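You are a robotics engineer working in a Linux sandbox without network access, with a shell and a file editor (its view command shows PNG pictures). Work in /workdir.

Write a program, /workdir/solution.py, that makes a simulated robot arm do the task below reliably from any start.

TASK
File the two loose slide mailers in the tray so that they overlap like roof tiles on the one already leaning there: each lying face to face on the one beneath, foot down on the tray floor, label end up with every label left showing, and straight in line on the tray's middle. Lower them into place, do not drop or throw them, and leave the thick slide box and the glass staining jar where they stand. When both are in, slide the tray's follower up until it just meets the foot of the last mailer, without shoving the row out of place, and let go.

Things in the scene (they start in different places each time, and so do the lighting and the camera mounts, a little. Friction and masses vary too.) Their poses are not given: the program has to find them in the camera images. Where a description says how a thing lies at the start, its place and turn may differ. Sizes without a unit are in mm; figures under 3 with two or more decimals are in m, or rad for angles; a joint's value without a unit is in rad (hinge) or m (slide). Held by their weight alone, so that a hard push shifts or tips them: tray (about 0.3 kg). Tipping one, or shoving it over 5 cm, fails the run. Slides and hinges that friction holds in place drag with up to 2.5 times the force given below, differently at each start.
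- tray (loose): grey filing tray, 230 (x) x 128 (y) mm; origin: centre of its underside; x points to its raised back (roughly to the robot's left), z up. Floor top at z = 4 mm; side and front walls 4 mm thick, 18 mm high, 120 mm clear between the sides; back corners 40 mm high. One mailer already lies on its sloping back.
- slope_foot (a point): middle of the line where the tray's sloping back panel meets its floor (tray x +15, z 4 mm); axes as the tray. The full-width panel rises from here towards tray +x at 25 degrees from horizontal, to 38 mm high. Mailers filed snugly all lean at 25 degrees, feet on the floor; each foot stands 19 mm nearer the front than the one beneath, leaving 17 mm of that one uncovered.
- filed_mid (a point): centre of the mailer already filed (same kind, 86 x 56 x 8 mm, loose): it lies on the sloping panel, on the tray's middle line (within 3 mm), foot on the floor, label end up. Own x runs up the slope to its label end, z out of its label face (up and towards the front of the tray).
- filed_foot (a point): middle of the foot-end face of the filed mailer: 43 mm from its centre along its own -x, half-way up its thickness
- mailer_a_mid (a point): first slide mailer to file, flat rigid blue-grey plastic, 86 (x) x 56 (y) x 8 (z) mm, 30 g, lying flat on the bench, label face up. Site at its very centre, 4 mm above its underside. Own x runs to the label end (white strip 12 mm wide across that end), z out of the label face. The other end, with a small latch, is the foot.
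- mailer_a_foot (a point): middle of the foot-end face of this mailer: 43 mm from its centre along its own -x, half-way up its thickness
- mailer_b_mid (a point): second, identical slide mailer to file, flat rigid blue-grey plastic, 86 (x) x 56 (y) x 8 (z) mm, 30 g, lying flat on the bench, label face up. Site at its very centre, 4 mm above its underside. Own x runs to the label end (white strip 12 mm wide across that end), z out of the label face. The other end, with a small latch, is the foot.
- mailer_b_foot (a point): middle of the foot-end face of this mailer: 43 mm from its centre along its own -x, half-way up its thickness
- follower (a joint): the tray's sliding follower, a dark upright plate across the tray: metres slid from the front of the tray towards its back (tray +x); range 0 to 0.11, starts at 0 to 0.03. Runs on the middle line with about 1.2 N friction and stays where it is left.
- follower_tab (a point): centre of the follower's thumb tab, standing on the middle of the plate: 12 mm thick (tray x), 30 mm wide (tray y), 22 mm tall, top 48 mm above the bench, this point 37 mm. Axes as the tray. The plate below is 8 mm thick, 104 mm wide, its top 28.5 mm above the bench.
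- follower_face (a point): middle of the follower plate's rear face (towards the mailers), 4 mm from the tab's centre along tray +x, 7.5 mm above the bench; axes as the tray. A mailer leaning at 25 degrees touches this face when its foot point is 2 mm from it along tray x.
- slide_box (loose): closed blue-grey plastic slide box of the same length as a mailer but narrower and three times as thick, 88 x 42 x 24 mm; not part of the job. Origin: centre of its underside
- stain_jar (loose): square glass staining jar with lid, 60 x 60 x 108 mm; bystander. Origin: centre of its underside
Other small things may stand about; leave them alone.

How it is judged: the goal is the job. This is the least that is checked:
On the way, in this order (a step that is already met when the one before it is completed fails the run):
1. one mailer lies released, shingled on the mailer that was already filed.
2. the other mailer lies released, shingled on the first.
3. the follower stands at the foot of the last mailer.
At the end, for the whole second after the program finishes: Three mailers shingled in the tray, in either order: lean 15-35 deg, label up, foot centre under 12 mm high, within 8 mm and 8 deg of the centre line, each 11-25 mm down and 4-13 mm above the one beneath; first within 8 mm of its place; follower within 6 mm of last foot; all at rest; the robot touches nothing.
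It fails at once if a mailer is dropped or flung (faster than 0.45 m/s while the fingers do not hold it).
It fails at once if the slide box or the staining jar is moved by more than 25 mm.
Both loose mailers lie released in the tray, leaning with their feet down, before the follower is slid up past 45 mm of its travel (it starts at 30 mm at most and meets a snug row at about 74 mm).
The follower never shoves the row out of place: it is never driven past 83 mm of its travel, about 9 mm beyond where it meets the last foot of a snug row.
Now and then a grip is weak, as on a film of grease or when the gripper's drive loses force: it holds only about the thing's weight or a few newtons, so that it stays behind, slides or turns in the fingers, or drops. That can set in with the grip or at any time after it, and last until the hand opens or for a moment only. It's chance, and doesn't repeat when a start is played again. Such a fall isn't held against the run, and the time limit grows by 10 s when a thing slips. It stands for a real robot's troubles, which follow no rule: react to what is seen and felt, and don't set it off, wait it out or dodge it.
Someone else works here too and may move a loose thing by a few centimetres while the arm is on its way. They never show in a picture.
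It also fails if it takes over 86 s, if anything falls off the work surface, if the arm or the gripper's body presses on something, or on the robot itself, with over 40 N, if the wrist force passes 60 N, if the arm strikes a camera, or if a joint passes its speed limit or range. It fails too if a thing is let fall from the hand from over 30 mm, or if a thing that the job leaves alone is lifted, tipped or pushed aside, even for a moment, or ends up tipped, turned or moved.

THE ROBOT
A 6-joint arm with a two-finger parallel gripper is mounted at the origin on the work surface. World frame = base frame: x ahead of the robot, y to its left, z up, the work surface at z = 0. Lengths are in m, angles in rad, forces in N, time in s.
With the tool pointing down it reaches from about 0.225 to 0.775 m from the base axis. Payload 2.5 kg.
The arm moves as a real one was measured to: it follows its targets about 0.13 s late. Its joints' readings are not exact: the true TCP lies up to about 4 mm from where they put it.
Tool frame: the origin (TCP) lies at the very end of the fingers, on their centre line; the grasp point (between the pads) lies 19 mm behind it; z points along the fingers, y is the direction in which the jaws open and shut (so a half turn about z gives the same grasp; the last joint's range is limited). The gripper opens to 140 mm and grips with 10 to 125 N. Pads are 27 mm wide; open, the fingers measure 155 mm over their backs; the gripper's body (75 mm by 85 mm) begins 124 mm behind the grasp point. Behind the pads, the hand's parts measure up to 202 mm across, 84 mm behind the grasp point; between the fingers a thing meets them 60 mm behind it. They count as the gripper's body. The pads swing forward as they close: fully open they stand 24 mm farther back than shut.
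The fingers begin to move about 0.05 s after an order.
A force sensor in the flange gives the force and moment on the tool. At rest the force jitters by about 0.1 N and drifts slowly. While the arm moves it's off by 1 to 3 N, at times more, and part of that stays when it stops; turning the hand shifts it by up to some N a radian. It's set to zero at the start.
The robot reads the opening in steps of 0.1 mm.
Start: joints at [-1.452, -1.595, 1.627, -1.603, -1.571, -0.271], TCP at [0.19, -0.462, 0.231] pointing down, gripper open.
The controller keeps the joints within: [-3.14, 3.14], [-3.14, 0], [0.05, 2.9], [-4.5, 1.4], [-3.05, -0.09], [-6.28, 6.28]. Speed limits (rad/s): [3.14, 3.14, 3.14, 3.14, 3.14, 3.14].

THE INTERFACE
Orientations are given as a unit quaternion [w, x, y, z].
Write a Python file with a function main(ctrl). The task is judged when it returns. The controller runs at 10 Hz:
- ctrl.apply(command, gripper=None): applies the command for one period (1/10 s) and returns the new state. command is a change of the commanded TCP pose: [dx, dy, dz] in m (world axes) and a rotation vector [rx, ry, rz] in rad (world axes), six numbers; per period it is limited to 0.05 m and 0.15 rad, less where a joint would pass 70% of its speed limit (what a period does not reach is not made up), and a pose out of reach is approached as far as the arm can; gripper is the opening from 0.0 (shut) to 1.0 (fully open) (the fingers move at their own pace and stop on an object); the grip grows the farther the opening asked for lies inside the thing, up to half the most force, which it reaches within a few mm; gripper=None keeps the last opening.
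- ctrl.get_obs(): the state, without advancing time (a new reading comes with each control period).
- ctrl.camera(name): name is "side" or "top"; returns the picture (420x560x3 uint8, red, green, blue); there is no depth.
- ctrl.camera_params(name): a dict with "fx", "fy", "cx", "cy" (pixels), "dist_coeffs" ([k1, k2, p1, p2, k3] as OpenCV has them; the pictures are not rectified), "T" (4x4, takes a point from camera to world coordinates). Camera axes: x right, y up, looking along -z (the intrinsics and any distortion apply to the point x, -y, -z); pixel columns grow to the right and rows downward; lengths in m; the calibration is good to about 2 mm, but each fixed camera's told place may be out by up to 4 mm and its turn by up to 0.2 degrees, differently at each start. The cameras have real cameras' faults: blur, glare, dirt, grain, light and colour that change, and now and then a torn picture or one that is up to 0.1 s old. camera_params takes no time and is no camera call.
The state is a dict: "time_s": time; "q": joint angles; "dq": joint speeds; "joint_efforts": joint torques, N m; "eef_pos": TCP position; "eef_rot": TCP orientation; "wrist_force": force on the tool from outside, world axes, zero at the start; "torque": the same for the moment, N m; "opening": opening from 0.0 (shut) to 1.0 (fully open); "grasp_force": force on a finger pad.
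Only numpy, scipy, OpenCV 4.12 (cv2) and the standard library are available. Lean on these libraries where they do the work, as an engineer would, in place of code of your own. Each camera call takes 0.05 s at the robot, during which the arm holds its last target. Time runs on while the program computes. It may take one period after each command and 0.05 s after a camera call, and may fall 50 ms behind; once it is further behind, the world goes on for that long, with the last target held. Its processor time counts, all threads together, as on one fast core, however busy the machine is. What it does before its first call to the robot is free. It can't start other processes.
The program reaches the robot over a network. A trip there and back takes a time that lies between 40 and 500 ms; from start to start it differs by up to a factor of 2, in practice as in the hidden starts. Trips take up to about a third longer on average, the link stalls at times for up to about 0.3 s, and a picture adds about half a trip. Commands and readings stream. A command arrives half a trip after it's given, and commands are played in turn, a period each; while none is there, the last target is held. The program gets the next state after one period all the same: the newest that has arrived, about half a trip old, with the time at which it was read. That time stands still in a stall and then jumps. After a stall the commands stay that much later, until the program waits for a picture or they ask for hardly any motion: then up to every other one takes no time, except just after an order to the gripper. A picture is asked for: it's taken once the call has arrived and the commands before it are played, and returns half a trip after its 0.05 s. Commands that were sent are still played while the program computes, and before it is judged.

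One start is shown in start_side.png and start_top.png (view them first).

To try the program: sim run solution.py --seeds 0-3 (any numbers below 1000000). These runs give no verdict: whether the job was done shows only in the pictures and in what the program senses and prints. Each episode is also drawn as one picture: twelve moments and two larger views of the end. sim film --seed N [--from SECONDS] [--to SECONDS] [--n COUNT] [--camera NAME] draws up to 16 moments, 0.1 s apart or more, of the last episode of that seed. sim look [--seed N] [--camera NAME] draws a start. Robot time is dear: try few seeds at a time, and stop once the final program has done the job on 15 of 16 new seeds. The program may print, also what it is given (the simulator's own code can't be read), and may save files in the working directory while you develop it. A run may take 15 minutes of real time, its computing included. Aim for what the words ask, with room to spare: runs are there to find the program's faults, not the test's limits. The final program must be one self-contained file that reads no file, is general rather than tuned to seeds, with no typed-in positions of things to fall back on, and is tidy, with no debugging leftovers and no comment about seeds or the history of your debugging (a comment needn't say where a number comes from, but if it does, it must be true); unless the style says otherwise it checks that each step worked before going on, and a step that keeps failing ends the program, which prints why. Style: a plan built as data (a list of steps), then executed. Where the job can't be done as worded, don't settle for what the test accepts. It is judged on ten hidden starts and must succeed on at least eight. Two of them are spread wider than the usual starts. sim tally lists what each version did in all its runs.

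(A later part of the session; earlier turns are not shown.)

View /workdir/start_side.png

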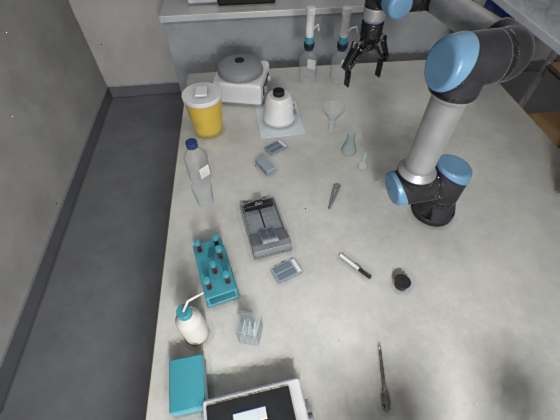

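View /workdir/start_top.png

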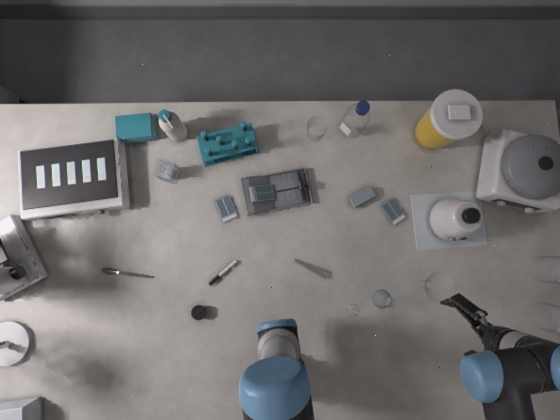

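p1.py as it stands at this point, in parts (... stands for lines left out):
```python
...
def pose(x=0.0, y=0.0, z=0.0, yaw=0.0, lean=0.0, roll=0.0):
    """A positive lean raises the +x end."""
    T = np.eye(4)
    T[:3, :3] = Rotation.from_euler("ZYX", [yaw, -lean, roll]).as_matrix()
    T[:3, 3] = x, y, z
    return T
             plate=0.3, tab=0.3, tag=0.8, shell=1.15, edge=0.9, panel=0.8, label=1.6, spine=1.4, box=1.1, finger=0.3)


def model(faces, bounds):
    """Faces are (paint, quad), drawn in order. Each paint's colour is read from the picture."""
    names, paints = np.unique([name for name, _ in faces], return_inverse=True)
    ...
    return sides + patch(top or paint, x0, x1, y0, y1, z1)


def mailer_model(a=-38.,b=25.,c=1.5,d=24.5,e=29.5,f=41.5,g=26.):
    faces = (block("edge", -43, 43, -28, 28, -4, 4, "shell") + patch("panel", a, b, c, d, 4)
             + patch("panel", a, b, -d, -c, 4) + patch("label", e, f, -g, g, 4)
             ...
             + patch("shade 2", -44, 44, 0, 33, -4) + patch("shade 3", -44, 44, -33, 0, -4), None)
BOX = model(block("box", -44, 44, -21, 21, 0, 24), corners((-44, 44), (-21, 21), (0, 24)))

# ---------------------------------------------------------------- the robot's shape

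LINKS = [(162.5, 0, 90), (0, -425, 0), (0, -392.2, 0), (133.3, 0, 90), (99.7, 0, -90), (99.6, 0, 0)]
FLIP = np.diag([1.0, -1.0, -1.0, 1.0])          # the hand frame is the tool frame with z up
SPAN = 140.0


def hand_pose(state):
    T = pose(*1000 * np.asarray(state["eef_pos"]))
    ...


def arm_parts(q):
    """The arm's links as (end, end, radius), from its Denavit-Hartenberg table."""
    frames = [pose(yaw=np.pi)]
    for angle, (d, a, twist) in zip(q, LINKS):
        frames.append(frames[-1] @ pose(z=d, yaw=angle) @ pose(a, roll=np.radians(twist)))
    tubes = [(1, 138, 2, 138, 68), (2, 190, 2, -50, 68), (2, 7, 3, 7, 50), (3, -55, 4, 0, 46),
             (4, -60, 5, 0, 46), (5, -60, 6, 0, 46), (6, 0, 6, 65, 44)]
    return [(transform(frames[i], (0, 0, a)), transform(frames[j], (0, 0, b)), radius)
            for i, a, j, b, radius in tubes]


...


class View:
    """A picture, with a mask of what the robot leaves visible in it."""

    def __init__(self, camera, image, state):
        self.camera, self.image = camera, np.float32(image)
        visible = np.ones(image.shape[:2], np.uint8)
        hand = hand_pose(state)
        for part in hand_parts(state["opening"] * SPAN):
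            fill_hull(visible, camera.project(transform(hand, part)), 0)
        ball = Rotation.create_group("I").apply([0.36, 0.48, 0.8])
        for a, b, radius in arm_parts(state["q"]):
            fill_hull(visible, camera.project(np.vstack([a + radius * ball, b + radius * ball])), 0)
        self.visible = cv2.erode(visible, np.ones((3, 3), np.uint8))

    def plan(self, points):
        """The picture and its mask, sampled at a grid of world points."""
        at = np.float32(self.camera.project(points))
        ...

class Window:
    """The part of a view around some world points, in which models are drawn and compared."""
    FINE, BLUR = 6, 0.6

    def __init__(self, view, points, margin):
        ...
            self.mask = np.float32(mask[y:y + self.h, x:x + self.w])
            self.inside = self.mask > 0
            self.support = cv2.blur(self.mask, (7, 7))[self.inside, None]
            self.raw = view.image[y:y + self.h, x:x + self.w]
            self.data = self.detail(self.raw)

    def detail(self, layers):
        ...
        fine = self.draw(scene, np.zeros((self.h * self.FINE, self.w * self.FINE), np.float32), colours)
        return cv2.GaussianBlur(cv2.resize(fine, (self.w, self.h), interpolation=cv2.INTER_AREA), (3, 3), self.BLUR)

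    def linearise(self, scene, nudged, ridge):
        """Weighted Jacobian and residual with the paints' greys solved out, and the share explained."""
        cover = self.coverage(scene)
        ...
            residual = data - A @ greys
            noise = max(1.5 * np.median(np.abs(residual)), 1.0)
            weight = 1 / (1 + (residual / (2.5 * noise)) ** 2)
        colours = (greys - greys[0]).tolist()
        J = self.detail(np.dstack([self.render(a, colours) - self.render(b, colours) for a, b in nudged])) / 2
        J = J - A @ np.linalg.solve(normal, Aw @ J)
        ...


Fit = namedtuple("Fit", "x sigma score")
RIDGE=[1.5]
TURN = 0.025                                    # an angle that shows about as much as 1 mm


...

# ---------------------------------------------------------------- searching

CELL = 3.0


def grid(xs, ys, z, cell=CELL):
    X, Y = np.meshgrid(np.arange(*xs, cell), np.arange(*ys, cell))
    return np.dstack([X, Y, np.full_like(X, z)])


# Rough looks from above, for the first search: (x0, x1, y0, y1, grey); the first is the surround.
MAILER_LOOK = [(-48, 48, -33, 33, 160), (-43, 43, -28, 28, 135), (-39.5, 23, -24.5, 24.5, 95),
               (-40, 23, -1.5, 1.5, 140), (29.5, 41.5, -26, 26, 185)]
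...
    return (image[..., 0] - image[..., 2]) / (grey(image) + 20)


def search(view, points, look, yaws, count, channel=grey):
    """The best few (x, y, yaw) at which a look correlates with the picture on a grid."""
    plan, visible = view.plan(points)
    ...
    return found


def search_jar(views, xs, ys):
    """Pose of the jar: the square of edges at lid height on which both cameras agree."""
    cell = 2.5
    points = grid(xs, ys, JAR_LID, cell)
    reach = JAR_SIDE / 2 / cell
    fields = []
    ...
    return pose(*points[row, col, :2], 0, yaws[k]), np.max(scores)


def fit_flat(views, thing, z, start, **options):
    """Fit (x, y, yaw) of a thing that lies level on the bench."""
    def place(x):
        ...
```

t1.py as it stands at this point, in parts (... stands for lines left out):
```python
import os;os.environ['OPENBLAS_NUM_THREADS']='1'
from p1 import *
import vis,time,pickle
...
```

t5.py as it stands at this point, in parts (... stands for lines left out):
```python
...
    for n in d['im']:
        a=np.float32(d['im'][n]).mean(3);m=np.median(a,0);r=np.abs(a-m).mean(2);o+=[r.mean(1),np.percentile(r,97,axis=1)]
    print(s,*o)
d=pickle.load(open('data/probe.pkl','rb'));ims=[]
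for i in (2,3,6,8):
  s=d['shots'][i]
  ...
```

```bash
cd /workdir; python3 - <<'E'
import re
s=open('p1.py').read()
def cut(s,a,b,new):
    i=s.index(a);j=s.index(b,i) if b else len(s);return s[:i]+new+s[j:]
s=cut(s,'def mailer_model','# ---------------------------------------------------------------- the robot','''def tray_faces():
    rim = [(-115, 18), (38, 18), (87, 40), (115, 40)]
    runs = list(zip(rim, rim[1:]))
    faces = (patch("shade front", -127, -115, -64, 64, 0) + patch("shade back", 115, 135, -64, 64, 0)
             + patch("shade left", -115, 115, 64, 80, 0) + patch("shade right", -115, 115, -80, -64, 0)
             + patch("floor", -111, 15, -60, 60, 4) + patch("slot", -111, 3, -2.2, 2.2, 4)
             + wall("wall in front", (-111, -60), (-111, 60), 4, 18))
    for (x0, z0), (x1, z1) in runs:
        faces += wall("wall in left", (x0, 60), (x1, 60), 4, z0, z1)
        faces += wall("wall in right", (x1, -60), (x0, -60), 4, z1, z0)
    faces += patch("slope", 15, 88, -60, 60, 4, 38) + patch("shelf", 88, 115, -60, 60, 38, 40)
    for i, ((x0, z0), (x1, z1)) in enumerate(runs):
        faces += wall("wall out left", (x1, 64), (x0, 64), 0, z1, z0)
        faces += wall("wall out right", (x0, -64), (x1, -64), 0, z0, z1)
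        faces += patch(f"rim {i}", x0, x1, 60, 64, z0, z1) + patch(f"rim {i}", x0, x1, -64, -60, z0, z1)
    return (faces + wall("wall out front", (-115, 64), (-115, -64), 0, 18)
            + wall("wall out back", (115, -64), (115, 64), 0, 40) + patch("rim 0", -115, -111, -64, 64, 18))


MAILER = model(block("edge", -43, 43, -28, 28, -4, 4) + patch("shell", -43, 43, -28, 28, 4)
               + patch("panel", -37, 25, 2.3, 24.2, 4) + patch("panel", -37, 25, -24.2, -2.3, 4)
               + patch("label", 31, 42, -25, 25, 4) + wall("spine", (43, -25), (43, 25), -4, 4),
               corners((-43, 43), (-28, 28), (-4, 4)))
TRAY = model(tray_faces(), np.vstack([corners((-115, 115), (-64, 64), (0, 18)),
                                      corners((88, 115), (-64, 64), (40,))]))
FOLLOWER = model(block("plate", -8, 0, -52, 52, 4, 28.5) + patch("plate", -8, 0, -52, 52, 28.5),
                 np.vstack([corners((-10, 8), (-52, 52), (4, 28.5)), corners((-10, 2), (-15, 15), (48,))]))
TAB = model(patch("plate", -8, 0, -52, 52, 28.5) + block("tab", -10, 2, -15, 15, 26, 48)
            + patch("tab", -10, 2, -15, 15, 48) + wall("tag", (2, -13), (2, 13), 30.5, 42))
BOX = model(block("edge", -44, 44, -21, 21, 0, 24) + patch("box", -44, 44, -21, 21, 24),
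            corners((-44, 44), (-21, 21), (0, 24)))

# Shadows: behind the follower (of unit length), at the foot of the row and around a loose mailer.
GLOOM = model(patch("gloom", 0, 1, -60, 60, 4) + patch("slot", 0, 1, -2.2, 2.2, 4))
FOOT_SHADE = model(patch("wall", -8, 0, -28, 28, 4))
HALO = model(patch("shade 0", -48, 0, -29, 29, -4) + patch("shade 1", 0, 48, -29, 29, -4)
             + patch("shade 2", -44, 44, 0, 33, -4) + patch("shade 3", -44, 44, -33, 0, -4))


def fingers_model(opening):
    y, z = opening / 2, setback(opening)
    faces = []
    for thick, z0, z1 in ((7.5, z, z + 38), (14, z + 38, z + 70)):
        faces += block("finger", -13.5, 13.5, y, y + thick, z0, z1)
        faces += block("finger", -13.5, 13.5, -y - thick, -y, z0, z1)
    return model(faces, corners((-13.5, 13.5), (-y - 7.5, y + 7.5), (z, z + 25)))


''')
s=cut(s,'def block','def tray_faces','''def block(paint, x0, x1, y0, y1, z0, z1):
    """The four upright faces of a block."""
    ring = [(x0, y0), (x1, y0), (x1, y1), (x0, y1), (x0, y0)]
    return [wall(f"{paint} side {i}", ring[i], ring[i + 1], z0, z1)[0] for i in range(4)]


''')
s=s.replace('def model(faces, bounds):','def model(faces, bounds=None):')
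s=s.replace('(3, -55, 4, 0, 46)','(3, -20, 4, 0, 48)').replace('(4, -60, 5, 0, 46), (5, -60, 6, 0, 46)','(4, -20, 5, 0, 48), (5, -20, 6, 0, 48)')
s=s.replace('''    def __init__(self, camera, image, state):
        self.camera, self.image = camera, np.float32(image)
        visible = np.ones(image.shape[:2], np.uint8)
        hand = hand_pose(state)
        for part in hand_parts(state["opening"] * SPAN):
            fill_hull(visible, camera.project(transform(hand, part)), 0)
        ball = Rotation.create_group("I").apply([0.36, 0.48, 0.8])
        for a, b, radius in arm_parts(state["q"]):
            fill_hull(visible, camera.project(np.vstack([a + radius * ball, b + radius * ball])), 0)
''','''    def __init__(self, camera, image, hiding):
        self.camera, self.image = camera, np.float32(image)
        visible = np.ones(image.shape[:2], np.uint8)
        for hull in hiding:
            fill_hull(visible, camera.project(hull), 0)
''').replace('with a mask of what the robot leaves visible in it','with a mask of what the given convex bodies leave visible in it')
s=s.replace('''    return [(transform(frames[i], (0, 0, a)), transform(frames[j], (0, 0, b)), radius)
            for i, a, j, b, radius in tubes]''','''    return [np.vstack([transform(frames[i], (0, 0, a) + radius * BALL),
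                       transform(frames[j], (0, 0, b) + radius * BALL)]) for i, a, j, b, radius in tubes]''').replace("The arm's links as (end, end, radius), from","Points around each of the arm's links, from").replace('SPAN = 140.0\n','SPAN = 140.0\nBALL = Rotation.create_group("I").apply([0.36, 0.48, 0.8])\n')
s=s.replace('FINE, BLUR = 6, 0.6','FINE, BLUR = 6, 0.55').replace('RIDGE[0]','1.5').replace('RIDGE=[1.5]\n','')
s=cut(s,'# Rough looks','def grey(','''# Rough looks from above, to search with: (x0, x1, y0, y1, grey, warmth); the first is the surround.
MAILER_LOOK = [(-49, 49, -34, 34, 1.5, 0), (-43, 43, -28, 28, 1.2, -0.7), (-37, 25, -24, 24, 0.85, -1),
               (-37, 25, -2, 2, 1.15, -1), (31, 42, -25, 25, 1.7, -0.2)]
TRAY_LOOK = [(-127, 127, -76, 76, 1.5, 0), (-118, 115, -64, 64, 0.9, -0.2), (15, 88, -60, 60, 0.75, -0.2),
             (-105, 3, -2, 2, 0.3, -0.2), (-111, -88, -56, 56, 0.45, -0.2), (12, 78, -28, 28, 0.75, -1),
             (78, 90, -26, 26, 1.4, -0.3)]
BOX_LOOK = [(-52, 52, -29, 29, 1.5, 0), (-44, 44, -21, 21, 1.1, -1)]


''')
s=cut(s,'def search(','def search_jar','''def around(T, reach):
    return (T[0, 3] - reach, T[0, 3] + reach), (T[1, 3] - reach, T[1, 3] + reach)


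def search(view, area, z, look, yaws, count):
    """The few best (x, y, yaw) within an area at which a look correlates with the picture."""
    half, fine = int(np.hypot(look[0][1], look[0][3]) / CELL) + 1, 4
    size = 2 * half + 1
    points = grid(*np.add(area, (-half * CELL, half * CELL)), z)
    plan, visible = view.plan(points)
    if not visible.any():
        return []
    plan[visible == 0] = np.median(plan[visible > 0][::7], 0)
    channels = [c - c.mean() for c in (grey(plan) / grey(plan).mean(), 4 * warmth(plan))]

    def sprite(shapes, yaw):
        canvas = np.zeros((size * fine, size * fine, 3), np.float32)
        for x0, x1, y0, y1, *values in shapes:
            outline = transform(pose(yaw=yaw), corners((x0, x1), (y0, y1), (0,)))[:, :2]
            fill_hull(canvas, (outline / CELL + half + 0.5) * fine - 0.5, (1, *values))
        return cv2.split(cv2.resize(canvas, (size, size), interpolation=cv2.INTER_AREA))

    def correlate(image, kernel):
        return cv2.matchTemplate(image, kernel, cv2.TM_CCORR)

    scores, spreads = [], {}
    for yaw in yaws:
        mask, *templates = sprite(look, yaw)
        n, key = mask.sum(), round(np.degrees(yaw)) % 180
        if key not in spreads:
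            spreads[key] = [np.sqrt(np.abs(correlate(c * c, mask) - correlate(c, mask) ** 2 / n) + n * 0.05 ** 2)
                            for c in channels]
        templates = [t - mask * t.sum() / n for t in templates]
        scores.append(sum(correlate(c, t / np.linalg.norm(t)) / spread
                          for c, t, spread in zip(channels, templates, spreads[key])))
    best, which, found = np.max(scores, 0), np.argmax(scores, 0), []
    for _ in range(count):
        _, score, _, (col, row) = cv2.minMaxLoc(best)
        if score > 0.5:
            found.append(np.array([*points[row + half, col + half, :2], yaws[which[row, col]]]))
        cv2.circle(best, (col, row), half // 2, -1, -1)
    return found


''')
s=s.replace('def search_jar(views, xs, ys):','def search_jar(views, area):').replace('grid(xs, ys, JAR_LID','grid(*area, JAR_LID').replace('"""Pose of the jar: the square','"""Pose and score of the jar: the square')
s=s.replace('CELL = 3.0\n','CELL = 3.0\nWORKSPACE = (250, 790), (-520, 520)             # the stretch of bench ahead that the arm can work on\n')
s=cut(s,'def fit_flat',None,'')
s+='''def best_of(fits):
    return max(fits, key=lambda f: f.score, default=Fit(None, None, 0.0))


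def distance(A, B):
    return np.linalg.norm(A[:2, 3] - B[:2, 3])


def fit_flat(views, start, backdrop=(), rounds=8):
    """Fit a mailer that lies flat on the bench, from (x, y, yaw). The fit's x is its pose."""
    def place(x):
        return pose(x[0], x[1], THICK / 2, x[2])
    f = fit(views, lambda x: [(HALO, place(x)), *backdrop, (MAILER, place(x))], start, (1, 1, TURN),
            transform(place(start), MAILER.bounds), rounds=rounds)
    return f._replace(x=place(f.x))


def fit_free(views, start, backdrop, spread=8.0, rounds=10):
    """Fit a mailer in any attitude, from a pose. The fit's x is its pose."""
    f = fit(views, lambda x: [*backdrop, (MAILER, start @ pose(*x))], np.zeros(6), (1, 1, 1, TURN, TURN, TURN),
            transform(start, MAILER.bounds), spread, rounds)
    return f._replace(x=start @ pose(*f.x))


def presence(views, T, backdrop=(), bounds=MAILER.bounds):
    """How much better the pictures are explained with a mailer at T than without it (0 to 1)."""
    windows = [w for w in (Window(view, transform(T, bounds), 2) for view in views) if w.share > 0.25]
    if not windows:
        return 0.0
    gains = [1 - w.misfit([*backdrop, (MAILER, T)]) / w.misfit([*backdrop, (MAILER, shifted(T, (500, 0, 0)))])
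             for w in windows]
    return np.average(gains, weights=[len(w.data) for w in windows])


def end_for_end(T):
    """The pose that puts a mailer's dark panels in the same place, with the label at the other end."""
    return T @ pose(-12, yaw=np.pi)


# ---------------------------------------------------------------- what is where

class Trouble(Exception):
    """A step did not work."""


def require(condition, complaint):
    if not condition:
        raise Trouble(complaint)


class Bench:
    """The poses of things, in the frame on which the two cameras agree."""
    SEEN = 0.35                                 # the least presence of a mailer that is there

    def __init__(self):
        self.tray = self.box = self.jar = None
        self.travel = 15.0                      # of the follower
        self.row = [leaning(SLOPE_FOOT)]        # filed mailers, in the tray's frame
        self.loose = []

    def scene(self, tray=None, travel=None, row=None):
        tray = self.tray if tray is None else tray
        travel = self.travel if travel is None else travel
        row = self.row if row is None else row
        follower = tray @ pose(FOLLOWER_HOME + travel)
        return [(TRAY, tray), (GLOOM, tray @ pose(-111) @ np.diag([7 + travel, 1, 1, 1])),
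                (FOOT_SHADE, tray @ pose(*foot_edge(row[-1])[:2])), (FOLLOWER, follower),
                *[(MAILER, tray @ T) for T in row], (TAB, follower)]

    def backdrop(self, near):
        return self.scene() if distance(near, self.tray) < 230 else []

    def fit_tray(self, views, start, rounds=8):
        def place(x):
            return pose(x[0], x[1], 0, x[2])
        f = fit(views, lambda x: self.scene(place(x)), start, (1, 1, 0.01),
                transform(place(start), TRAY.bounds), rounds=rounds)
        return f._replace(x=place(f.x))

    def find_tray(self, views):
        """First sight of the tray. Each camera is then shifted so that both see the filed mailer alike."""
        starts = search(views[0], WORKSPACE, 15, TRAY_LOOK, np.radians(np.arange(36, 145, 6)), 2)
        rough = best_of([self.fit_tray(views[:1], start, 4) for start in starts])
        require(rough.score > 0.25, "the tray is not to be seen")
        fits = [self.fit_tray([view], unpose(rough.x)[[0, 1, 3]], 12) for view in views]
        require(min(f.score for f in fits) > 0.3 and distance(fits[0].x, fits[1].x) < 20,
                "the cameras disagree about the tray")
        filed = []
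        for view, f in zip(views, fits):
            self.tray, self.row = f.x, [leaning(SLOPE_FOOT)]
            self.track_last([view])
            filed.append(self.tray @ self.row[0])
        middle = np.mean(filed, 0)[:3, 3]
        for view, T in zip(views, filed):
            view.camera.T[:3, 3] += middle - T[:3, 3]
        self.tray = shifted(self.tray, middle - filed[-1][:3, 3])
        self.track_follower(views, np.arange(0, 33, 4))

    def track_tray(self, views):
        x, y, _, yaw, _, _ = unpose(self.tray)
        found = self.fit_tray(views, (x, y, yaw), 5)
        if found.score < 0.5 or distance(found.x, self.tray) > 3:
            yaws = yaw + np.radians(np.arange(-24, 25, 6))
            starts = [s for v in views for s in search(v, around(self.tray, 80), 15, TRAY_LOOK, yaws, 1)]
            found = best_of([self.fit_tray(views, s, 10) for s in [unpose(found.x)[[0, 1, 3]], *starts]])
        require(found.score > 0.4, "lost sight of the tray")
        self.tray = found.x

    def track_last(self, views):
        """Measure the last mailer of the row again, taking it to lean as it should."""
        start = (*foot_edge(self.row[-1])[:2], unpose(self.row[-1])[3])
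        f = fit(views, lambda x: self.scene(row=[*self.row[:-1], leaning(*x)]), start, (1, 1, TURN),
                transform(self.tray @ self.row[-1], MAILER.bounds), spread=5.0)
        self.row[-1] = leaning(*f.x)

    def track_follower(self, views, guesses):
        """The follower's rear face shows only to the side camera, so that one does the measuring."""
        side = views[-1:]
        points = np.vstack([transform(self.tray @ pose(FOLLOWER_HOME + t), FOLLOWER.bounds) for t in guesses])
        window = Window(side[0], points, 2)
        require(window.share > 0.25, "the follower is hidden")
        start = min(guesses, key=lambda t: window.misfit(self.scene(travel=t)))
        f = fit(side, lambda x: self.scene(travel=x[0]), [start], [1],
                transform(self.tray @ pose(FOLLOWER_HOME + start), FOLLOWER.bounds), margin=1)
        require(f.score > 0.4, "the follower is not to be seen")
        self.travel = f.x[0]

    def gap(self):
        """From the follower's face to the nearest corner of the last foot."""
        return transform(self.row[-1], MAILER.bounds)[:, 0].min() - FOLLOWER_HOME - self.travel

    def over_tray(self, T):
        x, y = between(self.tray, T)[:2, 3]
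        return abs(x) < 115 + 35 and abs(y) < 64 + 35

    def settle_mailer(self, views, start):
        """Fit a mailer from a rough (x, y, yaw), trying both ways round. The score is its presence."""
        T = pose(*start[:2], THICK / 2, start[2])
        backdrop = self.backdrop(T)
        T = fit_flat(views, start, backdrop, 5).x
        poses = [T, fit_flat(views, unpose(end_for_end(T))[[0, 1, 3]], backdrop, 5).x]
        if self.over_tray(T) and max(presence(views, P, backdrop) for P in poses) < 0.55:
            T = self.settle_fallen(views, start, backdrop)
            poses += [T, fit_free(views, end_for_end(T), backdrop).x]
        both_ways = corners((-55, 43), (-28, 28), (-4, 4))
        T = max(poses, key=lambda P: presence(views, P, backdrop, both_ways))
        return Fit(T, None, presence(views, T, backdrop))

    @staticmethod
    def settle_fallen(views, start, backdrop):
        """A mailer that fell on the tray may lie at any height on the top camera's ray, and aslant."""
        seen, eye = np.array([*start[:2], THICK]), views[0].camera.T[:3, 3]
        slants = [(0, 0), (0.3, 0), (-0.3, 0), (0, 0.3), (0, -0.3)]
        poses = [pose(*seen + (eye - seen) * rise / (eye - seen)[2], start[2], *slant) @ pose(z=-THICK / 2)
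                 for rise in range(4, 53, 6) for slant in slants]
        poses.sort(key=lambda T: -presence(views, T, backdrop))
        return max((fit_free(views, T, backdrop).x for T in poses[:2]), key=lambda T: presence(views, T, backdrop))

    def find_loose(self, views):
        wanted, found = 3 - len(self.row), []
        filed = [self.tray @ T for T in self.row]
        starts = search(views[0], WORKSPACE, THICK, MAILER_LOOK, np.radians(np.arange(0, 360, 12)), 6)
        for start in sorted(starts, key=lambda s: self.over_tray(pose(*s[:2]))):
            if sum(f.score > 0.55 for f in found) < wanted:
                f = self.settle_mailer(views, start)
                known = filed + [g.x for g in found]
                if f.score > self.SEEN and all(np.linalg.norm((f.x - T)[:3, 3]) > 7 for T in known):
                    found.append(f)
        require(len(found) >= wanted, f"only {len(found)} of {wanted} loose mailers are to be seen label up")
        self.loose = [f.x for f in sorted(found, key=lambda f: -f.score)[:wanted]]

    def track_loose(self, views):
        """Measure the mailer that is next in turn again; someone may have moved it."""
        last = self.loose[0]
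        backdrop = self.backdrop(last)
        if not lies_flat(last):
            T = fit_free(views, last, backdrop, spread=0.5).x
        else:
            T = fit_flat(views, unpose(last)[[0, 1, 3]], backdrop).x
        found = Fit(T, None, presence(views, T, backdrop))
        if lies_flat(last) and (found.score < 0.5 or distance(T, last) > 5):
            yaws = unpose(last)[3] + np.radians(np.arange(-60, 61, 10))
            starts = [s for v in views for s in search(v, around(last, 70), THICK, MAILER_LOOK, yaws, 2)]
            poses = [fit_flat(views, start, backdrop).x for start in starts]
            found = best_of([found] + [Fit(P, None, presence(views, P, backdrop)) for P in poses
                                       if all(distance(P, other) > 40 for other in self.loose[1:])])
        require(found.score > 0.8 * self.SEEN, "the mailer is not where it was")
        self.loose[0] = found.x

    def find_neighbours(self, views):
        """Look for the slide box and the jar near the mailer that is next in turn."""
        area = around(self.loose[0], 160)
        known = [transform(self.tray, TRAY.bounds * 1.05)] + [transform(T, MAILER.bounds * 1.1) for T in self.loose]
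        views = [view.without(known) for view in views]

        def place(x):
            return pose(x[0], x[1], 0, x[2])
        starts = [s for v in views for s in search(v, area, 20, BOX_LOOK, np.radians(np.arange(0, 180, 15)), 1)]
        box = best_of([fit(views, lambda x: [(BOX, place(x))], s, (1, 1, TURN), transform(place(s), BOX.bounds))
                       for s in starts])
        self.box = place(box.x) if box.score > 0.5 else None
        if self.box is not None:
            views = [view.without([transform(self.box, BOX.bounds * 1.1)]) for view in views]
        jar, score = search_jar(views, area)
        self.jar = jar if score > 0.12 else None

    def obstacles(self):
        """Boxes that the hand must keep clear of, as (pose of the top's centre, half length, half width)."""
        face = FOLLOWER_HOME + self.travel
        parts = [(0, 62, 18, 115, 2), (0, -62, 18, 115, 2), (-113, 0, 18, 2, 64), (100, 0, 40, 15, 64),
                 (face - 4, 0, 28.5, 4, 52), (face - 4, 0, TAB_TOP, 6, 15)]
        boxes = [(self.tray @ pose(x, y, z), a, b) for x, y, z, a, b in parts]
        boxes.append((self.tray @ pose(SLOPE_FOOT, 0, FLOOR, lean=LEAN) @ pose(40), 40, 64))
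        boxes += [(T @ pose(z=THICK / 2), LENGTH / 2, WIDTH / 2) for T in self.loose[1:]]
        if self.box is not None:
            boxes.append((self.box @ pose(z=24), 44 + 1, 21 + 1))
        if self.jar is not None:
            boxes.append((self.jar @ pose(z=JAR_TOP), JAR_SIDE / 2 + 4, JAR_SIDE / 2 + 4))
        return boxes


def lies_flat(T):
    return abs(T[2, 3] - THICK / 2) < 1.5 and T[2, 2] > 0.997


# ---------------------------------------------------------------- choosing a grip

Grip = namedtuple("Grip", "hand width opening clearance")   # hand: its pose in the mailer's frame
TIP_LIFT = 1.5                                  # of the fingertips above a held mailer's underside


def clearance(hand, opening, obstacles):
    """The least distance from the hand's fingers and linkages to any obstacle."""
    edges = [np.linspace(part * (-1, 1, 1), part, 5).reshape(-1, 3) for part in hand_parts(opening)]
    points = np.vstack(edges)
    points = np.vstack([points + (0, 0, up) for up in (0, 15, 30)])
    least = np.inf
    for T, a, b in obstacles:
        x, y, z = transform(between(T, hand), points).T
        outside = np.array([np.abs(x) - a, np.abs(y) - b, z])
        least = min(least, (np.linalg.norm(outside.clip(0), axis=0) + outside.max(0).clip(None, 0)).min())
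    return least


def choose_grip(mailer, obstacles, endwise=False):
    """The roomiest grip, preferably in the middle of the mailer and with the jaws well open."""
    width, turn = (LENGTH, np.pi / 2) if endwise else (WIDTH, 0.0)
    options = []
    for along in (0, -6, 6, -12, 12):
        for play in (10, 7, 5):
            opening, base = width + 2 * play, pose(yaw=turn) @ pose(along, 0, -THICK / 2)
            room = clearance(mailer @ base @ pose(z=-setback(opening)), opening, obstacles)
            grip = Grip(base @ pose(z=TIP_LIFT - setback(width)), width, opening, room)
            options.append((min(room, 9) + 0.5 * play - 0.15 * abs(along), grip))
    return max(options, key=lambda option: option[0])[1]


def choose_shift(mailer, grip, obstacles):
    """The shortest way to move a hemmed-in mailer, held endwise, to where its sides are free."""
    def room(way):
        moved = shifted(mailer, way)
        halfway = clearance(shifted(mailer, way / 2) @ grip.hand, grip.width, obstacles)
        return min(halfway, clearance(moved @ grip.hand, grip.opening, obstacles),
                   clearance(moved @ pose(z=-THICK), WIDTH + 14, obstacles), 10)
    ways = [reach * np.array([np.cos(a), np.sin(a), 0])
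            for reach in (10, 18, 26) for a in np.radians(np.arange(0, 360, 30))]
    return max(ways, key=lambda way: room(way) - 0.1 * np.linalg.norm(way))


# ---------------------------------------------------------------- the robot

class Robot:
    """Moves the hand in the cameras' frame. offset leads from the arm's own readings to that frame."""
    PERIOD = 0.1
    SPEED, ACCELERATION, TURN_RATE, JOINT_RATE = 440.0, 1100.0, 1.4, 1.9
    TRAVEL_HEIGHT = JAR_TOP + 22

    def __init__(self, ctrl):
        self.ctrl = ctrl
        self.cameras = [Camera(name, ctrl.camera_params(name)) for name in ("top", "side")]
        self.state = ctrl.get_obs()
        self.commanded = hand_pose(self.state)
        self.home = self.commanded.copy()
        self.offset = np.zeros(3)
        self.holding = None                     # the width of what is held

    @property
    def target(self):
        return shifted(self.commanded, self.offset)

    @property
    def hand(self):
        return shifted(hand_pose(self.state), self.offset)

    @property
    def opening(self):
        return self.state["opening"] * SPAN

    def tick(self, target=None, opening=None):
        goal = self.commanded if target is None else shifted(target, -self.offset)
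        turn = Rotation.from_matrix(goal[:3, :3] @ self.commanded[:3, :3].T).as_rotvec()
        command = np.concatenate([(goal - self.commanded)[:3, 3] / 1000, turn])
        self.state = self.ctrl.apply(command, None if opening is None else opening / SPAN)
        self.commanded = goal
        if self.holding and self.opening < self.holding - 3:
            self.holding = None
            raise Trouble("the mailer slipped out of the fingers")

    def duration(self, a, b):
        """Of a smooth move between two (x, y, z, yaw, lean, roll)."""
        length = np.linalg.norm(b[:3] - a[:3])
        swing = np.arctan2(b[1], b[0]) - np.arctan2(a[1], a[0])
        turn = np.linalg.norm(b[3:] - a[3:])
        return max(1.5 * length / self.SPEED, np.sqrt(6 * (length + 200 * turn) / self.ACCELERATION),
                   1.5 * turn / self.TURN_RATE, 1.5 * abs(b[3] - a[3] - swing) / self.JOINT_RATE, self.PERIOD)

    def move(self, *goals, opening=None):
        """Go through the poses with rounded corners, and come to rest at the last."""
        path = [unpose(self.target)]
        wound = self.state["q"][0] - self.state["q"][5] - path[0][3]
        for goal in goals:
            x = unpose(goal)
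            yaws = [yaw for yaw in x[3] + 2 * np.pi * np.arange(-2, 3) if abs(yaw + wound) < 4.7]
            x[3] = min(yaws, key=lambda yaw: abs(yaw - path[-1][3]))
            path.append(x)
        spans = np.array([self.duration(a, b) for a, b in zip(path, path[1:])])
        starts = np.concatenate([[0], np.cumsum(spans[:-1] - 0.35 * np.minimum(spans[:-1], spans[1:]))])
        end = starts[-1] + spans[-1]
        for time in np.linspace(0, end, int(np.ceil(end / self.PERIOD)) + 1)[1:]:
            u = np.clip((time - starts) / spans, 0, 1)
            self.tick(pose(*path[0] + (u * u * (3 - 2 * u)) @ np.diff(path, axis=0)), opening)
            opening = None
        self.settle()

    def settle(self):
        """Wait for the arm, and make up what the controller's limits cut off."""
        goal, still = self.target, 0
        for _ in range(40):
            before = self.state
            self.tick()
            error = between(goal, self.hand)
            if np.linalg.norm(error[:3, 3]) < 0.4 and np.abs(unpose(error)[3:]).max() < 0.004:
                return
            if self.state["time_s"] > before["time_s"]:
                still = still + 1 if np.abs(self.state["q"] - before["q"]).max() < 3e-4 else 0
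            if still >= 5:
                self.commanded, still = hand_pose(self.state), 0
                self.tick(goal)
        self.commanded = hand_pose(self.state)
        raise Trouble("the arm does not reach its goal")

    def travel(self, goal, opening=None):
        """Up, across above everything on the bench, and down."""
        ends = [shifted(T, (0, 0, max(self.TRAVEL_HEIGHT - T[2, 3], 0))) for T in (self.target, goal)]
        self.move(*ends, goal, opening=opening)

    def force(self, ticks=2):
        """Upward force on the hand, averaged over a short wait."""
        readings = [self.state["wrist_force"][2]]
        for _ in range(ticks):
            self.tick()
            readings.append(self.state["wrist_force"][2])
        return np.mean(readings)

    def feel_down(self, way, expected, beyond, slow=4.0):
        """Creep along a unit vector until something is felt, and rest there. Returns whether it was."""
        start, rest, done = self.target, self.force(), 0.0
        for _ in range(120):
            reached = (self.hand - start)[:3, 3] @ way
            if self.state["wrist_force"][2] - rest > 2.2:
                self.tick(shifted(start, way * (reached - 0.05)))
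                return True
            if reached > expected + beyond - 0.2:
                break
            step = self.PERIOD * (slow if done > expected - 4 else 9.0)
            if done - reached < 3.2 * step:     # never run far ahead of the readings, as in a stall
                done = min(done + step, expected + beyond)
            self.tick(shifted(start, way * done))
        return False

    def set_jaws(self, opening):
        """Order an opening and wait until the fingers have stopped."""
        self.tick(opening=opening)
        began = self.state["time_s"]
        for _ in range(30):
            before, was = self.state, self.opening
            self.tick()
            stopped = self.state["time_s"] > max(before["time_s"], began + 0.35) and abs(self.opening - was) < 0.15
            if abs(self.opening - opening) < 0.5 or (stopped and self.state["grasp_force"] > 0):
                return

    def look(self, frames=1):
        images = [np.mean([self.ctrl.camera(c.name) for _ in range(frames)], 0, np.float32) for c in self.cameras]
        self.state = self.ctrl.get_obs()
        hiding = arm_parts(self.state["q"]) + [transform(self.hand, part) for part in hand_parts(self.opening)]
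        return [View(camera, image, hiding) for camera, image in zip(self.cameras, images)]

    def sight_fingers(self, views, backdrop):
        """Correct the offset by where the fingers show in the pictures."""
        hand, fingers = self.hand, fingers_model(self.opening)
        hiding = arm_parts(self.state["q"]) + [transform(hand, part) for part in hand_parts(self.opening)[2::3]]
        views = [View(view.camera, view.image, hiding) for view in views]
        points = transform(hand, fingers.bounds)
        windows = [w for w in (Window(view, points, 3) for view in views) if w.share > 0.25]

        def build(x):
            return [*backdrop, (fingers, shifted(hand, (*x, 0)))]
        start = min(corners((-5, 0, 5), (-5, 0, 5), (0,))[:, :2],
                    key=lambda x: sum(w.misfit(build(x)) for w in windows))
        f = fit(views, build, start, (1, 1), points, spread=5.0, margin=3)
        if f.score > 0.5 and np.linalg.norm(self.offset[:2] + f.x) < 14:
            self.offset[:2] += f.x


# ---------------------------------------------------------------- the steps

DOWN = np.array([0.0, 0.0, -1.0])


class Job:
    HOVER = TAB_TOP + 4                         # of the fingertips above a mailer's underside, to aim
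    POISE = 26.0                                # of a held mailer above its place, to aim
    THUMB = 9.0                                 # N on the tab: it drags the follower and holds the tray down

    def __init__(self, ctrl):
        self.robot, self.bench = Robot(ctrl), Bench()
        self.grip = self.shift = self.taken_at = self.place = None

    def survey(self):
        """Find everything, with the arm out of the cameras' way."""
        robot, bench = self.robot, self.bench
        if robot.holding:
            robot.travel(shifted(self.taken_at, (0, 0, 10)))
            robot.feel_down(DOWN, 10, 2)
            self.let_go()
        if bench.tray is not None:
            x, y, z = robot.home[:3, 3]
            yaw = unpose(robot.target)[3] + np.arctan2(y, x) - np.arctan2(robot.target[1, 3], robot.target[0, 3])
            robot.move(shifted(robot.target, (0, 0, z - robot.target[2, 3])), pose(x, y, z, yaw))
        views = robot.look(2)
        if bench.tray is None:
            bench.find_tray(views)
        bench.track_tray(views)
        bench.find_loose(views)

    def approach(self):
        """Go above the next mailer, see what stands around it and choose the grip."""
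        robot, bench = self.robot, self.bench
        bench.loose.sort(key=lambda T: (lies_flat(T), distance(T, robot.target)))
        x, y, _, yaw, _, _ = unpose(bench.loose[0])
        robot.move(pose(x, y, max(robot.target[2, 3], robot.TRAVEL_HEIGHT), yaw),
                   pose(x, y, robot.TRAVEL_HEIGHT, yaw), opening=WIDTH + 20)
        views = robot.look()
        bench.track_loose(views)
        bench.find_neighbours(views)
        mailer, obstacles = bench.loose[0], bench.obstacles()
        require(mailer[2, 2] > 0.7, "the mailer lies too steeply to be gripped")
        self.grip, self.shift = choose_grip(mailer, obstacles), None
        if lies_flat(mailer) and self.grip.clearance < 3:
            endwise = choose_grip(mailer, obstacles, endwise=True)
            if endwise.clearance > self.grip.clearance:
                self.grip, self.shift = endwise, choose_shift(mailer, endwise, obstacles)
            require(self.grip.clearance > -1, "there is no room for the fingers around the mailer")

    def make_room(self):
        """If something stands close beside the mailer, take it by its ends and set it down clear."""
        robot, bench = self.robot, self.bench
        if self.shift is None:
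            return
        self.aim()
        self.take()
        robot.move(shifted(self.taken_at, (0, 0, 4)), shifted(self.taken_at, self.shift + (0, 0, 4)))
        robot.move(shifted(self.taken_at, self.shift + (0, 0, 0.4)))
        self.let_go()
        bench.loose[0] = shifted(bench.loose[0], self.shift)
        robot.move(shifted(robot.target, (0, 0, robot.TRAVEL_HEIGHT)))
        self.grip = choose_grip(bench.loose[0], bench.obstacles())
        require(self.grip.clearance > 1, "there is still no room beside the mailer")
        robot.move(shifted(bench.loose[0], (0, 0, robot.TRAVEL_HEIGHT)), opening=self.grip.opening)

    def astride(self, height):
        """The open hand's pose with its fingertips at a height above the mailer's underside."""
        rise = height - TIP_LIFT + setback(self.grip.width) - setback(self.grip.opening)
        return self.bench.loose[0] @ self.grip.hand @ pose(z=rise)

    def aim(self):
        """Hover over the mailer and measure it and the fingers in the same pictures."""
        robot, bench = self.robot, self.bench
        robot.move(self.astride(self.HOVER), opening=self.grip.opening)
        if abs(robot.opening - self.grip.opening) > 1:
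            robot.set_jaws(self.grip.opening)
        views = robot.look()
        bench.track_loose(views)
        room = clearance(self.astride(0), self.grip.opening, bench.obstacles())
        require(room > min(self.grip.clearance - 2.5, 3), "the mailer has been moved close to something")
        things = [(MAILER, T) for T in bench.loose] + ([] if bench.box is None else [(BOX, bench.box)])
        robot.sight_fingers(views, bench.backdrop(bench.loose[0]) + things)

    def take(self):
        """Feel for the bench on both sides of the mailer, then close just above it."""
        robot, mailer = self.robot, self.bench.loose[0]
        start = THICK + 4
        robot.move(self.astride(self.HOVER), self.astride(start))
        if lies_flat(mailer):
            require(robot.feel_down(DOWN, start, 7), "the fingers did not meet the bench")
            error = robot.target[2, 3] - self.astride(0)[2, 3]
            require(abs(robot.offset[2] - error) < 5, "the fingers landed on something")
            robot.offset[2] -= error
            robot.move(mailer @ self.grip.hand)
        else:
            robot.feel_down(-mailer[:3, 2], start, 0)
            short = between(self.astride(0), robot.target)[2, 3]
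            require(short < 4.5, "the fingers landed on something")
            robot.move(mailer @ self.grip.hand @ pose(z=max(short - 1, 0)))
        robot.set_jaws(self.grip.width - 6)
        if abs(robot.opening - self.grip.width) > 2.5:
            self.let_go()
            raise Trouble("the fingers did not close on the mailer")
        robot.holding, self.taken_at = self.grip.width, robot.target

    def let_go(self):
        self.robot.holding = None
        self.robot.set_jaws(self.grip.width + 12)
        require(self.robot.opening > self.grip.width + 8, "the fingers did not open")

    def next_place(self):
        return self.bench.tray @ leaning(foot_edge(self.bench.row[-1])[0] - PITCH)

    def carry(self):
        self.robot.travel(shifted(self.next_place() @ self.grip.hand, (0, 0, self.POISE)))

    def line_up(self):
        """Measure the held mailer against the row, and work out where the hand must go."""
        robot, bench = self.robot, self.bench
        views = robot.look()
        before = bench.tray
        expected = robot.hand @ np.linalg.inv(self.grip.hand)
        bench.track_tray([view.without([transform(expected, MAILER.bounds * 1.15)]) for view in views])
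        require(distance(before, bench.tray) < 10, "the tray has been moved")
        held = fit_free(views, expected, bench.scene()).x
        if np.abs(unpose(between(expected, held))[4:]).max() < np.radians(5):
            level = shifted(expected, (*(held - expected)[:2, 3], 0))
            held = fit_free(views, level, bench.scene(), np.array([8, 8, 8, 0.5, 0.01, 0.01]), 6).x
        require(presence(views, held, bench.scene()) > bench.SEEN, "the held mailer is not to be seen")
        require(between(expected, held)[2, 2] > np.cos(np.radians(12)), "the mailer has turned in the fingers")
        drift = (held - expected)[:3, 3] * (1, 1, 0)
        robot.offset += drift
        self.place = self.next_place() @ between(held, robot.hand)

    def lay_down(self):
        """Lower the mailer until it is felt to rest on the row, let go and back away."""
        robot = self.robot
        robot.move(shifted(self.place, (0, 0, self.POISE - 6)), shifted(self.place, (0, 0, 4)))
        robot.feel_down(DOWN, 4, 3.5, slow=3.0)
        self.let_go()
        robot.move(robot.target @ pose(z=25), self.lookout())

    def lookout(self):
        """Above the tray's front and leaning away, where both cameras see the row."""
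        return self.bench.tray @ pose(-60, 0, self.robot.TRAVEL_HEIGHT + 10, lean=LEAN)

    def inspect(self):
        """Check that the mailer just laid is shingled on the one beneath."""
        bench = self.bench
        views = self.robot.look()
        beneath = bench.row[-1]
        wanted = self.next_place()
        bench.track_tray([view.without([transform(wanted, MAILER.bounds * 1.1)]) for view in views])
        found = fit_free(views, self.next_place(), bench.scene()).x
        require(presence(views, found, bench.scene()) > 0.6 * bench.SEEN, "the mailer is not on the row")
        laid = between(bench.tray, found)
        _, y, _, yaw, lean, _ = unpose(laid)
        down, _, up = between(beneath, laid)[:3, 3]
        require(abs(y) < 4 and abs(yaw) < np.radians(4), "the mailer lies out of line")
        require(-21.5 < down < -13 and abs(up - THICK) < 3.5 and abs(lean - LEAN) < np.radians(7),
                "the mailer does not lie snugly on the one beneath")
        bench.row.append(laid)
        bench.loose.pop(0)
        bench.track_last(views)

    def measure_gap(self):
        bench = self.bench
        self.robot.travel(self.lookout(), opening=0)
        views = self.robot.look(2)
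        bench.track_tray(views)
        bench.track_last(views)
        bench.track_follower(views, np.arange(0, 90, 4))
        require(presence(views, bench.tray @ bench.row[-1], bench.scene(row=bench.row[:-1])) > 0.6 * bench.SEEN,
                "the last mailer has left the row")

    def slide_follower(self, leave):
        """Press the shut fingertips on the tab like a thumb, and slide until the gap is down to leave."""
        robot, bench = self.robot, self.bench
        if bench.gap() < leave + 1:
            return

        def over_tab(height):
            return bench.tray @ pose(FOLLOWER_HOME + bench.travel - 4, 0, TAB_TOP + height)
        robot.move(over_tab(12), opening=0)
        before = bench.tray
        bench.track_tray(robot.look())
        require(distance(before, bench.tray) < 5, "the tray has been moved")
        bench.tray = before
        robot.move(over_tab(5))
        rest = robot.force()
        require(robot.feel_down(DOWN, 5, 6), "the fingers did not meet the tab")
        start, way, depth = robot.target, bench.gap() - leave, 0.45
        steps = np.linspace(0, 1, 6 + int(way / 3))
        for u in np.concatenate([np.zeros(3), steps, np.ones(2)]):
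            robot.tick(start @ pose(way * u * u * (3 - 2 * u), 0, -depth))
            if u > 0:
                depth = np.clip(depth + 0.008 * (self.THUMB + rest - robot.state["wrist_force"][2]), -0.5, 1.4)
        robot.force(2)
        robot.move(shifted(robot.target, (0, 0, 15)))

    def check_follower(self):
        self.measure_gap()
        require(self.bench.gap() < 2, f"the follower stands {self.bench.gap():.1f} mm short of the last foot")


# ---------------------------------------------------------------- the plan

# When a step fails, the plan goes back to the latest step named in its fallbacks: to the first of
# them the first time, to the second the second time, and so on. When they run out, the program ends.
Step = namedtuple("Step", "action fallbacks arguments", defaults=[()])

FILE_ONE = [
    Step(Job.approach, ()),
]
'''
s=s.replace('''    def plan(self, points):''','''    def without(self, hiding):
        view = View(self.camera, self.image, hiding)
        view.visible &= self.visible
        return view

    def plan(self, points):''')
s=cut(s,'    def linearise','        colours = (greys','''    def paint(self, scene):
        """The paints' coverage as a matrix, and their usual greys under this picture's light."""
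        A = np.float64(self.detail(self.coverage(scene)))
        usual = np.concatenate([[BENCH_GREY]] + [m.greys for m, _ in scene])
        basis = np.column_stack([usual, np.ones_like(usual), np.arange(len(usual)) == 0])
        return A, basis @ lsq_linear(A @ basis, self.data, ([0, -np.inf, -np.inf], np.inf), "bvls").x

    def misfit(self, scene, ridge=15.0):
        A, usual = self.paint(scene)
        error = self.data - A @ usual
        return error @ error - error @ A @ np.linalg.solve(A.T @ A + ridge * np.eye(len(usual)), A.T @ error) + 1

    def linearise(self, scene, nudged, ridge):
        """Weighted Jacobian and residual with the paints' greys solved out, and the share explained."""
        (A, usual), data = self.paint(scene), self.data
        weight = np.ones(len(data))
        for _ in range(3):
            Aw = A.T * weight
            normal = Aw @ A + ridge * np.eye(len(usual))
            greys = np.linalg.solve(normal, Aw @ data + ridge * usual)
            residual = data - A @ greys
            noise = max(1.5 * np.median(np.abs(residual)), 1.0)
            weight = 1 / (1 + (residual / (2.5 * noise)) ** 2)
''')
s=s.replace('''            self.raw = view.image[y:y + self.h, x:x + self.w]
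            self.data = self.detail(self.raw)''','''            self.data = self.detail(view.image[y:y + self.h, x:x + self.w]).mean(1)''')
s=cut(s,'# When a step fails',None,'''# The plan is a list of stages, each a list of steps. A step that fails is tried again up to its
# number of tries. After that the stage's recovery is run and the stage starts over.
Step = namedtuple("Step", "action tries arguments", defaults=[1, ()])
Stage = namedtuple("Stage", "name steps recovery attempts")

FILING = [Step(Job.approach), Step(Job.make_room), Step(Job.aim), Step(Job.take), Step(Job.carry),
          Step(Job.line_up, tries=3), Step(Job.lay_down), Step(Job.inspect, tries=2)]
CLOSING = [Step(Job.measure_gap, tries=2), Step(Job.slide_follower, arguments=(8.0,)),
           Step(Job.measure_gap, tries=2), Step(Job.slide_follower, arguments=(0.0,)), Step(Job.check_follower)]
PLAN = [
    Stage("look around", [Step(Job.survey)], [], 3),
    Stage("file the first mailer", FILING, [Step(Job.survey)], 4),
    Stage("file the second mailer", FILING, [Step(Job.survey)], 4),
    Stage("close up the follower", CLOSING, [], 3),
]


def run_step(job, step):
    for tries_left in reversed(range(step.tries)):
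        try:
            return step.action(job, *step.arguments)
        except Trouble as trouble:
            print(f"{job.robot.state['time_s']:.1f} s, {step.action.__name__}: {trouble}")
            if not tries_left:
                raise


def run_stage(job, stage):
    for attempt in range(stage.attempts):
        try:
            for step in (stage.recovery if attempt else []) + stage.steps:
                run_step(job, step)
            return
        except Trouble:
            if attempt == stage.attempts - 1:
                raise


def main(ctrl):
    job = Job(ctrl)
    for stage in PLAN:
        try:
            run_stage(job, stage)
        except Trouble as trouble:
            print(f"Stopped: could not {stage.name}, because {trouble}.")
            return
    print(f"Done: three mailers are shingled, and the follower is {job.bench.gap():.1f} mm from the last foot.")
''')
s=s.replace('''        robot, bench = self.robot, self.bench
        views = robot.look()
        before = bench.tray
        expected''','''        robot, bench = self.robot, self.bench
        require(robot.holding, "the hand is empty")
        if distance(robot.target, self.poised()) > 5:
            robot.move(self.poised())
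        views = robot.look()
        before = bench.tray
        expected''').replace('''    def carry(self):
        self.robot.travel(shifted(self.next_place() @ self.grip.hand, (0, 0, self.POISE)))''','''    def poised(self):
        return shifted(self.next_place() @ self.grip.hand, (0, 0, self.POISE))

    def carry(self):
        self.robot.travel(self.poised())''')
s=s.replace('''    T[:3, :3] = Rotation.from_euler("ZYX", [yaw, -lean, roll]).as_matrix()''','''    if yaw or lean or roll:
        T[:3, :3] = Rotation.from_euler("ZYX", [yaw, -lean, roll]).as_matrix()''')
open('solution.py','w').write(s)
E
cat > t6.py <<'E'
import os;os.environ['OPENBLAS_NUM_THREADS']='1'
from solution import *
import solution as S,vis,time,pickle
np.set_printoptions(suppress=True,precision=2,linewidth=200)
st=pickle.load(open('data/probe.pkl','rb'))['shots'][0]['o']
def views(s):
    d=vis.load(s);return [View(Camera(n,d['p'][n]),np.mean(d['im'][n][:2],0),arm_parts(st['q'])+[transform(hand_pose(st),p) for p in hand_parts(140)]) for n in('top','side')]
def draw(v,things,z=1.5):
    a=cv2.resize(np.uint8(v.image[...,::-1]),None,fx=z,fy=z)
    for T,b,c in things:
        if T is not None:cv2.polylines(a,[cv2.convexHull(np.int32((v.camera.project(transform(T,b))+.5)*z))],True,c)
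    return a
if __name__=='__main__':
  sj=S.search_jar;JS=[]
  S.search_jar=lambda *a:(JS.append(sj(*a)),JS[-1])[1]
  ims=[]
  for s in range(20):
    V=views(s);b=Bench();t0=time.time()
    try:b.find_tray(V);b.track_tray(V);t1=time.time();b.find_loose(V)
    except Trouble as e:print(s,e)
    t2=time.time();th=[(b.tray,TRAY.bounds,(0,255,0))];f0=foot_edge(b.row[0]);b.track_last(V)
    print(s,'foot',f0[:2],foot_edge(b.row[0])[:2],'fol %.1f'%b.travel,'t %.2f %.2f'%(t1-t0,t2-t1),'cands',np.array([b.settle_mailer(V,c).score for c in search(V[0], WORKSPACE, THICK, MAILER_LOOK, np.radians(np.arange(0, 360, 12)), 6)]))
    for k in range(len(b.loose)):
        T=b.loose[0];bw=corners((-55,43),(-28,28),(-4,4));t0=time.time();b.find_neighbours(V);t1=time.time()
        G=[unpose(fit_flat([v],unpose(T)[[0,1,3]]).x)[[0,1,3]] for v in V]
        print('    ',unpose(T)[[0,1,3]],'flip %.2f %.2f'%(presence(V,T,[],bw),presence(V,fit_flat(V,unpose(end_for_end(T))[[0,1,3]]).x,[],bw)),G[0]-G[1],'jar',JS[-1][0][:2,3],'%.2f'%JS[-1][1],'clear %.1f'%choose_grip(T,b.obstacles()).clearance,'t %.2f'%(t1-t0))
        th+=[(T,corners((31,43),(-28,28),(4,)),(0,0,255)),(b.box,BOX.bounds,(255,0,0)),(b.jar,corners((-31,31),(-31,31),(0,97)),(0,255,255))];b.loose.reverse()
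    ims.append(draw(V[0],th)[150:440,180:680])
  cv2.imwrite('z1.png',vis.tile(ims,4))
E
python3 t6.py
```

View /workdir/z1.png

```text
Traceback (most recent call last):
  File "/workdir/t6.py", line 19, in <module>
    try:b.find_tray(V);b.track_tray(V);t1=time.time();b.find_loose(V)
        ~~~~~~~~~~~^^^
  File "/workdir/solution.py", line 540, in find_tray
    self.track_follower(views, np.arange(0, 33, 4))
    ~~~~~~~~~~~~~~~~~~~^^^^^^^^^^^^^^^^^^^^^^^^^^^^
  File "/workdir/solution.py", line 566, in track_follower
    f = fit(side, lambda x: self.scene(travel=x[0]), [start], [1],
  File "/workdir/solution.py", line 333, in fit
    x += units * np.clip(step, -3, 3)
ValueError: non-broadcastable output operand with shape (1,) doesn't match the broadcast shape (392,)
```

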